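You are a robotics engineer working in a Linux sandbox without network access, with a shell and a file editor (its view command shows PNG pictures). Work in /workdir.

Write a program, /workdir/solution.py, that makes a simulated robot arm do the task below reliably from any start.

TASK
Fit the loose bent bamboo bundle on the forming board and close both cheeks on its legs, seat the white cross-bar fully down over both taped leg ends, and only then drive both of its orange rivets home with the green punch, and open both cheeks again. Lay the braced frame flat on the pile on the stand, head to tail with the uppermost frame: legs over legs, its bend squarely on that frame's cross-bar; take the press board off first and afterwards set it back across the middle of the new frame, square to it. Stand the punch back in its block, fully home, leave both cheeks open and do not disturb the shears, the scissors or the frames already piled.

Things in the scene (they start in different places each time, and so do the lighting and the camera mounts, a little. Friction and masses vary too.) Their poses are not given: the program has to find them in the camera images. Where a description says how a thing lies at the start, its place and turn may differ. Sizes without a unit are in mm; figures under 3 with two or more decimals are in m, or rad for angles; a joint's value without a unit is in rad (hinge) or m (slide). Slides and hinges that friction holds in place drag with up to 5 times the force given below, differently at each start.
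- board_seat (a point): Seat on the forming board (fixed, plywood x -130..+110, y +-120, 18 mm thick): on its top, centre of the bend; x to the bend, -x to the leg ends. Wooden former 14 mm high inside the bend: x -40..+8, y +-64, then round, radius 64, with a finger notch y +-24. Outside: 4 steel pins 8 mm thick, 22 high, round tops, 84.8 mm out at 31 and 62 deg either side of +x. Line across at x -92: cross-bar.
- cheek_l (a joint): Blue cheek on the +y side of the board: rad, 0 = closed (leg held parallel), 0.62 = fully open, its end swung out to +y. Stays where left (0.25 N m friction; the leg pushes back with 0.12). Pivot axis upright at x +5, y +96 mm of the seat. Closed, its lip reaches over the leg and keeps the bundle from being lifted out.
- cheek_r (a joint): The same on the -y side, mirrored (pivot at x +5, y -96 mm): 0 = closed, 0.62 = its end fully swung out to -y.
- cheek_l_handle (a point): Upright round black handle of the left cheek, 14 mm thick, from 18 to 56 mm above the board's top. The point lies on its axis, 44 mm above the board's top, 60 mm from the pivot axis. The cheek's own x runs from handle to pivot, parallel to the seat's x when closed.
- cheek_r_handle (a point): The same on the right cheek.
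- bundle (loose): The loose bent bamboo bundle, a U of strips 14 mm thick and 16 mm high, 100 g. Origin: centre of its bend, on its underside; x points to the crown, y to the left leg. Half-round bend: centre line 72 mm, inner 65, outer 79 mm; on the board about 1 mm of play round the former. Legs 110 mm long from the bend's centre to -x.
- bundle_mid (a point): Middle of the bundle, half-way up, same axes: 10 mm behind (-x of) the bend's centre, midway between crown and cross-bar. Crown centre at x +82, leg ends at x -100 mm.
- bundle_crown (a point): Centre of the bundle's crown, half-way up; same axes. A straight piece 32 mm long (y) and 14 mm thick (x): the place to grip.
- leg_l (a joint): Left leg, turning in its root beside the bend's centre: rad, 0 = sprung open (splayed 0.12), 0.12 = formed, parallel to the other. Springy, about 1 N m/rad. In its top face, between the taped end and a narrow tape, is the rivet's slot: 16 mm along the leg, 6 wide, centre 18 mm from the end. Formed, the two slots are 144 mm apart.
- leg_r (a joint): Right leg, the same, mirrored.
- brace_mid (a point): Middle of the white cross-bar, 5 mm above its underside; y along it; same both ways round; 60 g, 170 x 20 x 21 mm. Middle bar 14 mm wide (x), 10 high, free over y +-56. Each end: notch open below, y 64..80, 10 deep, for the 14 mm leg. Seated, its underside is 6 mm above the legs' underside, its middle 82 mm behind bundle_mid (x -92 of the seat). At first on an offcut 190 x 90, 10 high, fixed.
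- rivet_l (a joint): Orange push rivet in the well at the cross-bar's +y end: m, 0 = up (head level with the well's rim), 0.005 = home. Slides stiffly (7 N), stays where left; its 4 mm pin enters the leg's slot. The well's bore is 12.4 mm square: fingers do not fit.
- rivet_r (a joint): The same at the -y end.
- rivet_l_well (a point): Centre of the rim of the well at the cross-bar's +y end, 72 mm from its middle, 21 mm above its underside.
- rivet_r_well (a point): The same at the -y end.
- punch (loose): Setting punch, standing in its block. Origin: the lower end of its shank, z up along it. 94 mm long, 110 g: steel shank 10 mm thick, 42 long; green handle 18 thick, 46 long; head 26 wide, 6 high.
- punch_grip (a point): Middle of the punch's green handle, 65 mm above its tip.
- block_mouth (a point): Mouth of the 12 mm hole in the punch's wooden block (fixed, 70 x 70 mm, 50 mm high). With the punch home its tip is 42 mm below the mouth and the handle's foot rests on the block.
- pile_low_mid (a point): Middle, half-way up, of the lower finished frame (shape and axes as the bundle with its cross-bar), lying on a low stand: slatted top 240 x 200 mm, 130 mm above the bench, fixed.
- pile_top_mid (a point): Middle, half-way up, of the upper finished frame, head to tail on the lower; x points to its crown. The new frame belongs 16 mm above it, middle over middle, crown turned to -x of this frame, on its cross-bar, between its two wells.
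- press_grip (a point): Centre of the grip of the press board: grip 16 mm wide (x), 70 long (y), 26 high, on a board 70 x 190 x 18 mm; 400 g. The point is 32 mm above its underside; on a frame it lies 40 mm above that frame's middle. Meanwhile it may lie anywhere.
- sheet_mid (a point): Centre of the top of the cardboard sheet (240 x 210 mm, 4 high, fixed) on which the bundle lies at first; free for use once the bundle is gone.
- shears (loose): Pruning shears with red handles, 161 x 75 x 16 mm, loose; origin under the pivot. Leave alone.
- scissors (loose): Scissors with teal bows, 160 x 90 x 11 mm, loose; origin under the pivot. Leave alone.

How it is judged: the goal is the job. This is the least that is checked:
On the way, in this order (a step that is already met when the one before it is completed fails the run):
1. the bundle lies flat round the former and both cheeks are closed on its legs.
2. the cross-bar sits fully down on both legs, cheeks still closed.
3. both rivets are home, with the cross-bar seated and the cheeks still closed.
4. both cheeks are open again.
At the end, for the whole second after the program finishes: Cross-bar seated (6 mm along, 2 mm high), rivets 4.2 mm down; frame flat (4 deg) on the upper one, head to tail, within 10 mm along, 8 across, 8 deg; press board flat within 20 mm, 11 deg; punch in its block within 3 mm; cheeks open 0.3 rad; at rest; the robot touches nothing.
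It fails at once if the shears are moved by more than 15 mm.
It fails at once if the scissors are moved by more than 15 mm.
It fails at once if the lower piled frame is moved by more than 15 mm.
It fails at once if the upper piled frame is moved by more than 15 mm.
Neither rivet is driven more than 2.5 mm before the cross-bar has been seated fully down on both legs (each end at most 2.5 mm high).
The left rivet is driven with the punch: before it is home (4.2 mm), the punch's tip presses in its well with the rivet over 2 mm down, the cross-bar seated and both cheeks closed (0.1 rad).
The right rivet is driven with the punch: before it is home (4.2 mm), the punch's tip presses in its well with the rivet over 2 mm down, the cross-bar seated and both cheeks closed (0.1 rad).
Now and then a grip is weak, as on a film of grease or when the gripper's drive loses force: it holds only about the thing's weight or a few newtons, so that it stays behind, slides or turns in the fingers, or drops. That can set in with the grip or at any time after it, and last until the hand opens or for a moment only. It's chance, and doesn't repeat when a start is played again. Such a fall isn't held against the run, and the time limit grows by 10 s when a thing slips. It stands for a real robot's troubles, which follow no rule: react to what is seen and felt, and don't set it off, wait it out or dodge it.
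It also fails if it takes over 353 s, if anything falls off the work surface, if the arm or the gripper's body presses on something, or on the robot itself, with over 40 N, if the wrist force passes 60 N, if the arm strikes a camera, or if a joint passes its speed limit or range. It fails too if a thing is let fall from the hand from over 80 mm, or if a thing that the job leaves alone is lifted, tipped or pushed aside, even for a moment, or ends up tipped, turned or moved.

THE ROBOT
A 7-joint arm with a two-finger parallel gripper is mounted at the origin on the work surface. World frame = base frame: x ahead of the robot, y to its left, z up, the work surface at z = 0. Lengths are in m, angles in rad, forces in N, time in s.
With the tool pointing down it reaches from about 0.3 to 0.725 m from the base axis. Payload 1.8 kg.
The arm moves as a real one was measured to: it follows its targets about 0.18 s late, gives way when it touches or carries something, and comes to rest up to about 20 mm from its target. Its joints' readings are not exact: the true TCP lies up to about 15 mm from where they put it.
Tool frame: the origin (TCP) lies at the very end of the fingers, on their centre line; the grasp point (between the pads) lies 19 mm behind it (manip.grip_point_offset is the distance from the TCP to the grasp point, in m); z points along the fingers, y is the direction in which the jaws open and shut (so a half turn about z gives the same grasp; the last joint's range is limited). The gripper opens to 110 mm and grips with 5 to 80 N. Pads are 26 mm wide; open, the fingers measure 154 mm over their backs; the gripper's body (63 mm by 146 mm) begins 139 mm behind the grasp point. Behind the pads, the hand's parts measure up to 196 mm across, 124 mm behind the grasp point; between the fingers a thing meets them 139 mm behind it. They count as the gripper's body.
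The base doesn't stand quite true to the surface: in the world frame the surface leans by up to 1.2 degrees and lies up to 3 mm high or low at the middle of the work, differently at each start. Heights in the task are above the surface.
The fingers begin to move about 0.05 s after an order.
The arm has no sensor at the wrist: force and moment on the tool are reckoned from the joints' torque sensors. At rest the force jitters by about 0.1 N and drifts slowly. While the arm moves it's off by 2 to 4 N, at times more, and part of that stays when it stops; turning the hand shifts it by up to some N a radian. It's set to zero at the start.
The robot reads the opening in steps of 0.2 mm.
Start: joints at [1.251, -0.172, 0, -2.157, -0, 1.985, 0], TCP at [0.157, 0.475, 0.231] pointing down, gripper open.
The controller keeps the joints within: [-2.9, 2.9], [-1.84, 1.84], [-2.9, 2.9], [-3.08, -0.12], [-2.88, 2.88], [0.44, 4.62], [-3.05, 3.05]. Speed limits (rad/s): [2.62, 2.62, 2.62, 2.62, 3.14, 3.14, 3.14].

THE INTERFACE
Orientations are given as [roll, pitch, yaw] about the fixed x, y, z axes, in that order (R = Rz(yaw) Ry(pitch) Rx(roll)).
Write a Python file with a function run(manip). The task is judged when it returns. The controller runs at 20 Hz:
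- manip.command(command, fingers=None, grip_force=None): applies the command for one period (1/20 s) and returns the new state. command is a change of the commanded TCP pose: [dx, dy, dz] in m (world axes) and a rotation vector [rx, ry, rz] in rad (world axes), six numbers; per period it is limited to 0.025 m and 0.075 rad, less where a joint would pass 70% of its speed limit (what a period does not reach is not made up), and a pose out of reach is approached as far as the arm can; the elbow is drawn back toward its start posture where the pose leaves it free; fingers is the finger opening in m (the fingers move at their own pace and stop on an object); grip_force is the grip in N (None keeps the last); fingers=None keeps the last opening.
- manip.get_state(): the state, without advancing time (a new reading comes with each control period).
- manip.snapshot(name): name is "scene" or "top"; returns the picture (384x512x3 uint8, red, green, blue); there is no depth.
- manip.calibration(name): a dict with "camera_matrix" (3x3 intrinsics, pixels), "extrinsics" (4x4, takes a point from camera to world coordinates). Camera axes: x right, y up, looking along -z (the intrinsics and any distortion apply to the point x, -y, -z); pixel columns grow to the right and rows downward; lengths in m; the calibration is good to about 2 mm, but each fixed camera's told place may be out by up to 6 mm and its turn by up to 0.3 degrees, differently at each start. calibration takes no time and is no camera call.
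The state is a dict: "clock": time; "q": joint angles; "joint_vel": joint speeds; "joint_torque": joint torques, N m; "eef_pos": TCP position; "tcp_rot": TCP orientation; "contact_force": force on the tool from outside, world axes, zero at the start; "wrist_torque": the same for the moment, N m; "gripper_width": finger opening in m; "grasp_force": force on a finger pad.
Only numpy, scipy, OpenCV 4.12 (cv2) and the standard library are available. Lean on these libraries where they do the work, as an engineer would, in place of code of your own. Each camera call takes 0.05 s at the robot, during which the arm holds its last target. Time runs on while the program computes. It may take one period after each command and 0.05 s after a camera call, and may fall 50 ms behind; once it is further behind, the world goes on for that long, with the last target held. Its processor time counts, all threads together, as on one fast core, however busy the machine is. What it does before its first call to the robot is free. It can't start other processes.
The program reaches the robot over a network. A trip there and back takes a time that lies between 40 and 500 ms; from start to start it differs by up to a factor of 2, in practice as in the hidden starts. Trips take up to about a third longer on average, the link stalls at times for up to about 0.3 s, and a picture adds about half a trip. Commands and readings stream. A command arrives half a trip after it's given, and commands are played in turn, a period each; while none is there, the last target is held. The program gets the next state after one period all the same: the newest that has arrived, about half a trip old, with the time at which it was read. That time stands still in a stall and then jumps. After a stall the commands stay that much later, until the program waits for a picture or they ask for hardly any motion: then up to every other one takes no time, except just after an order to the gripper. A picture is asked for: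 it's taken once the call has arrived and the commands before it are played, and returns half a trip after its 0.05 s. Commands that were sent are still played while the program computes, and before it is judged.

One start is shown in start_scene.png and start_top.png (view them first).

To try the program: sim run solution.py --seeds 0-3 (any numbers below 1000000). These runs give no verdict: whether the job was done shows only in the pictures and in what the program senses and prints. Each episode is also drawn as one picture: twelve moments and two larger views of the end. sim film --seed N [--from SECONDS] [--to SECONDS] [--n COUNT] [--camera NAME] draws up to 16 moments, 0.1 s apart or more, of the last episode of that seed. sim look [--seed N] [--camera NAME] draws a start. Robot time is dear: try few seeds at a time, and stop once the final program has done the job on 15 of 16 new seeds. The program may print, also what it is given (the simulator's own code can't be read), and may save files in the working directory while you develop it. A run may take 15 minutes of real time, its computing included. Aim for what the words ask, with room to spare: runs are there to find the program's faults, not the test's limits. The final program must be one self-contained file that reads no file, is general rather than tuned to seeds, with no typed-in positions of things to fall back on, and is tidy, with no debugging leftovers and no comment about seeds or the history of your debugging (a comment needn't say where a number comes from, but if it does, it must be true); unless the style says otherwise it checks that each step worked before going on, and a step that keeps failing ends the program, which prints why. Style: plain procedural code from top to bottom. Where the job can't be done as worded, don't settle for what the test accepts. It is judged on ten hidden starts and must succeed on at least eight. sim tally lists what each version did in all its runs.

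View /workdir/start_scene.png

View /workdir/start_top.png

```bash
cd /workdir; ls -la; sim --help; nproc; python3 -c "import cv2,scipy,numpy;print(cv2.__version__,scipy.__version__,numpy.__version__)"; python3 -c "import matplotlib"
```

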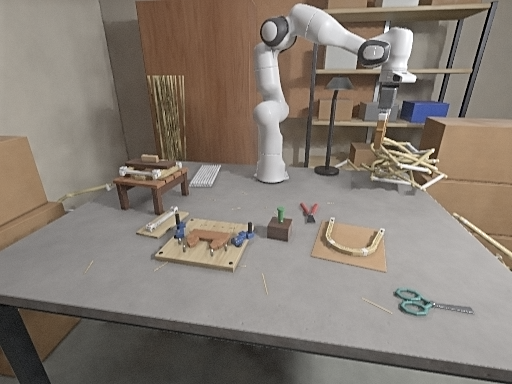

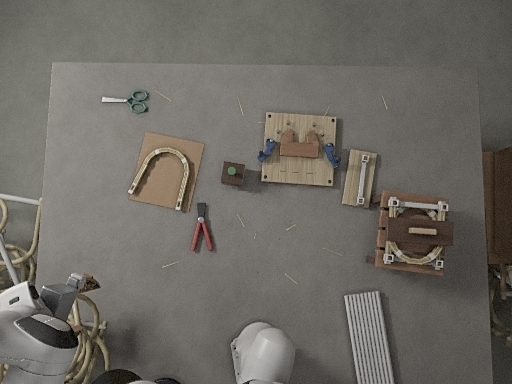

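```text
total 560
drwxr-xr-x  3 agent agent   4096 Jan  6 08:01 .
drwxr-xr-x 23 root  root    4096 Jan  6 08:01 ..
drwxr-xr-x  2 agent agent   4096 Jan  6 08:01 pics
-rw-r--r--  1 agent agent 278257 Jan  1  1970 start_scene.png
-rw-r--r--  1 agent agent 281143 Jan  1  1970 start_top.png
usage: sim [-h] {run,look,film,tally} ...

positional arguments:
  {run,look,film,tally}

options:
  -h, --help            show this help message and exit
4
4.12.0 1.16.1 2.3.5
Traceback (most recent call last):
  File "<string>", line 1, in <module>
    import matplotlib
ModuleNotFoundError: No module named 'matplotlib'
```

```bash
cd /workdir; for c in run look film tally; do sim $c --help; done; ls pics; 
cat > p0.py <<'E'
import numpy as np, cv2, pickle
def run(manip):
    np.set_printoptions(precision=4,suppress=True)
    print(dir(manip), manip.grip_point_offset)
    for n in ("scene","top"):
        print(n, manip.calibration(n))
    print(manip.get_state())
E
sim run p0.py --seeds 0
python3 -c "
import cv2
for n in ('top','scene'):
    a=cv2.imread(f'start_{n}.png')
    c=a[90:290,110:470] if n=='top' else a[135:285,100:400]
    cv2.imwrite(f'z_{n}.png',cv2.resize(c,None,fx=4.5,fy=4.5,interpolation=cv2.INTER_CUBIC))
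"
```

View /workdir/z_top.png

View /workdir/z_scene.png

```text
usage: sim run [-h] [--seeds SEEDS] [--film] program

positional arguments:
  program

options:
  -h, --help     show this help message and exit
  --seeds SEEDS
  --film
usage: sim look [-h] [--seed SEED] [--camera CAMERA]

options:
  -h, --help       show this help message and exit
  --seed SEED
  --camera CAMERA
usage: sim film [-h] [--seed SEED] [--from START] [--to STOP] [--n N]
                [--camera CAMERA]

options:
  -h, --help       show this help message and exit
  --seed SEED
  --from START
  --to STOP
  --n N
  --camera CAMERA
usage: sim tally [-h] [program]

positional arguments:
  program

options:
  -h, --help  show this help message and exit
seed 0: ran (1.3 s)
  peaks (forces smoothed over 0.04 s; joint_speed as a share of its limit): {'wrist_N': 0.05, 'joint_speed': 0.0}
  printed:
    ['PlanningError', '__class__', '__delattr__', '__dict__', '__dir__', '__doc__', '__eq__', '__format__', '__ge__', '__getattribute__', '__getstate__', '__gt__', '__hash__', '__init__', '__init_subclass__', '__le__', '__lt__', '__module__', '__ne__', '__new__', '__reduce__', '__reduce_ex__', '__repr__', '__setattr__', '__sizeof__', '__str__', '__subclasshook__', '__weakref__', 'calibration', 'command', 'get_state', 'grip_point_offset', 'snapshot'] 0.0189
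    scene {'camera_matrix': array([[272.575 ,   0.    , 255.4862],
           [  0.    , 272.575 , 194.1076],
           [  0.    ,   0.    ,   1.    ]]), 'extrinsics': array([[-0.1711, -0.4087,  0.8965,  1.3346],
           [ 0.9851, -0.0881,  0.1479,  0.1662],
           [ 0.0185,  0.9084,  0.4177,  0.5225],
           [ 0.    ,  0.    ,  0.    ,  1.    ]])}
    top {'camera_matrix': array([[380.6735,   0.    , 252.6366],
           [  0.    , 380.6735, 191.3283],
           [  0.    ,   0.    ,   1.    ]]), 'extrinsics': array([[-0.0073,  0.9906, -0.1368,  0.3466],
           [-0.9999, -0.0085, -0.0081,  0.0027],
           [-0.0092,  0.1367,  0.9906,  1.2659],
           [ 0.    ,  0.    ,  0.    ,  1.    ]])}
    {'clock': 0.0, 'q': array([ 1.251 , -0.167 ,  0.    , -2.1561, -0.    ,  1.9854,  0.    ]), 'joint_vel': array([-0.0013, -0.0008, -0.001 , -0.    ,  0.0006,  0.0023,  0.0003]), 'joint_torque': array([ -0.1386, -28.1943,  -0.2601,  25.2787,   0.7267,   2.6368,
            -0.0445]), 'eef_pos': array([0.1572, 0.4746, 0.2291]), 'tcp_rot': array([3.1416, 0.0037, 1.251 ]), 'contact_force': array([0., 0., 0.]), 'wrist_torque': array([-0.0025, -0.0016, -0.0037]), 'grasp_force': 0.0, 'gripper_width': 0.11044299999999999}
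1 run
```

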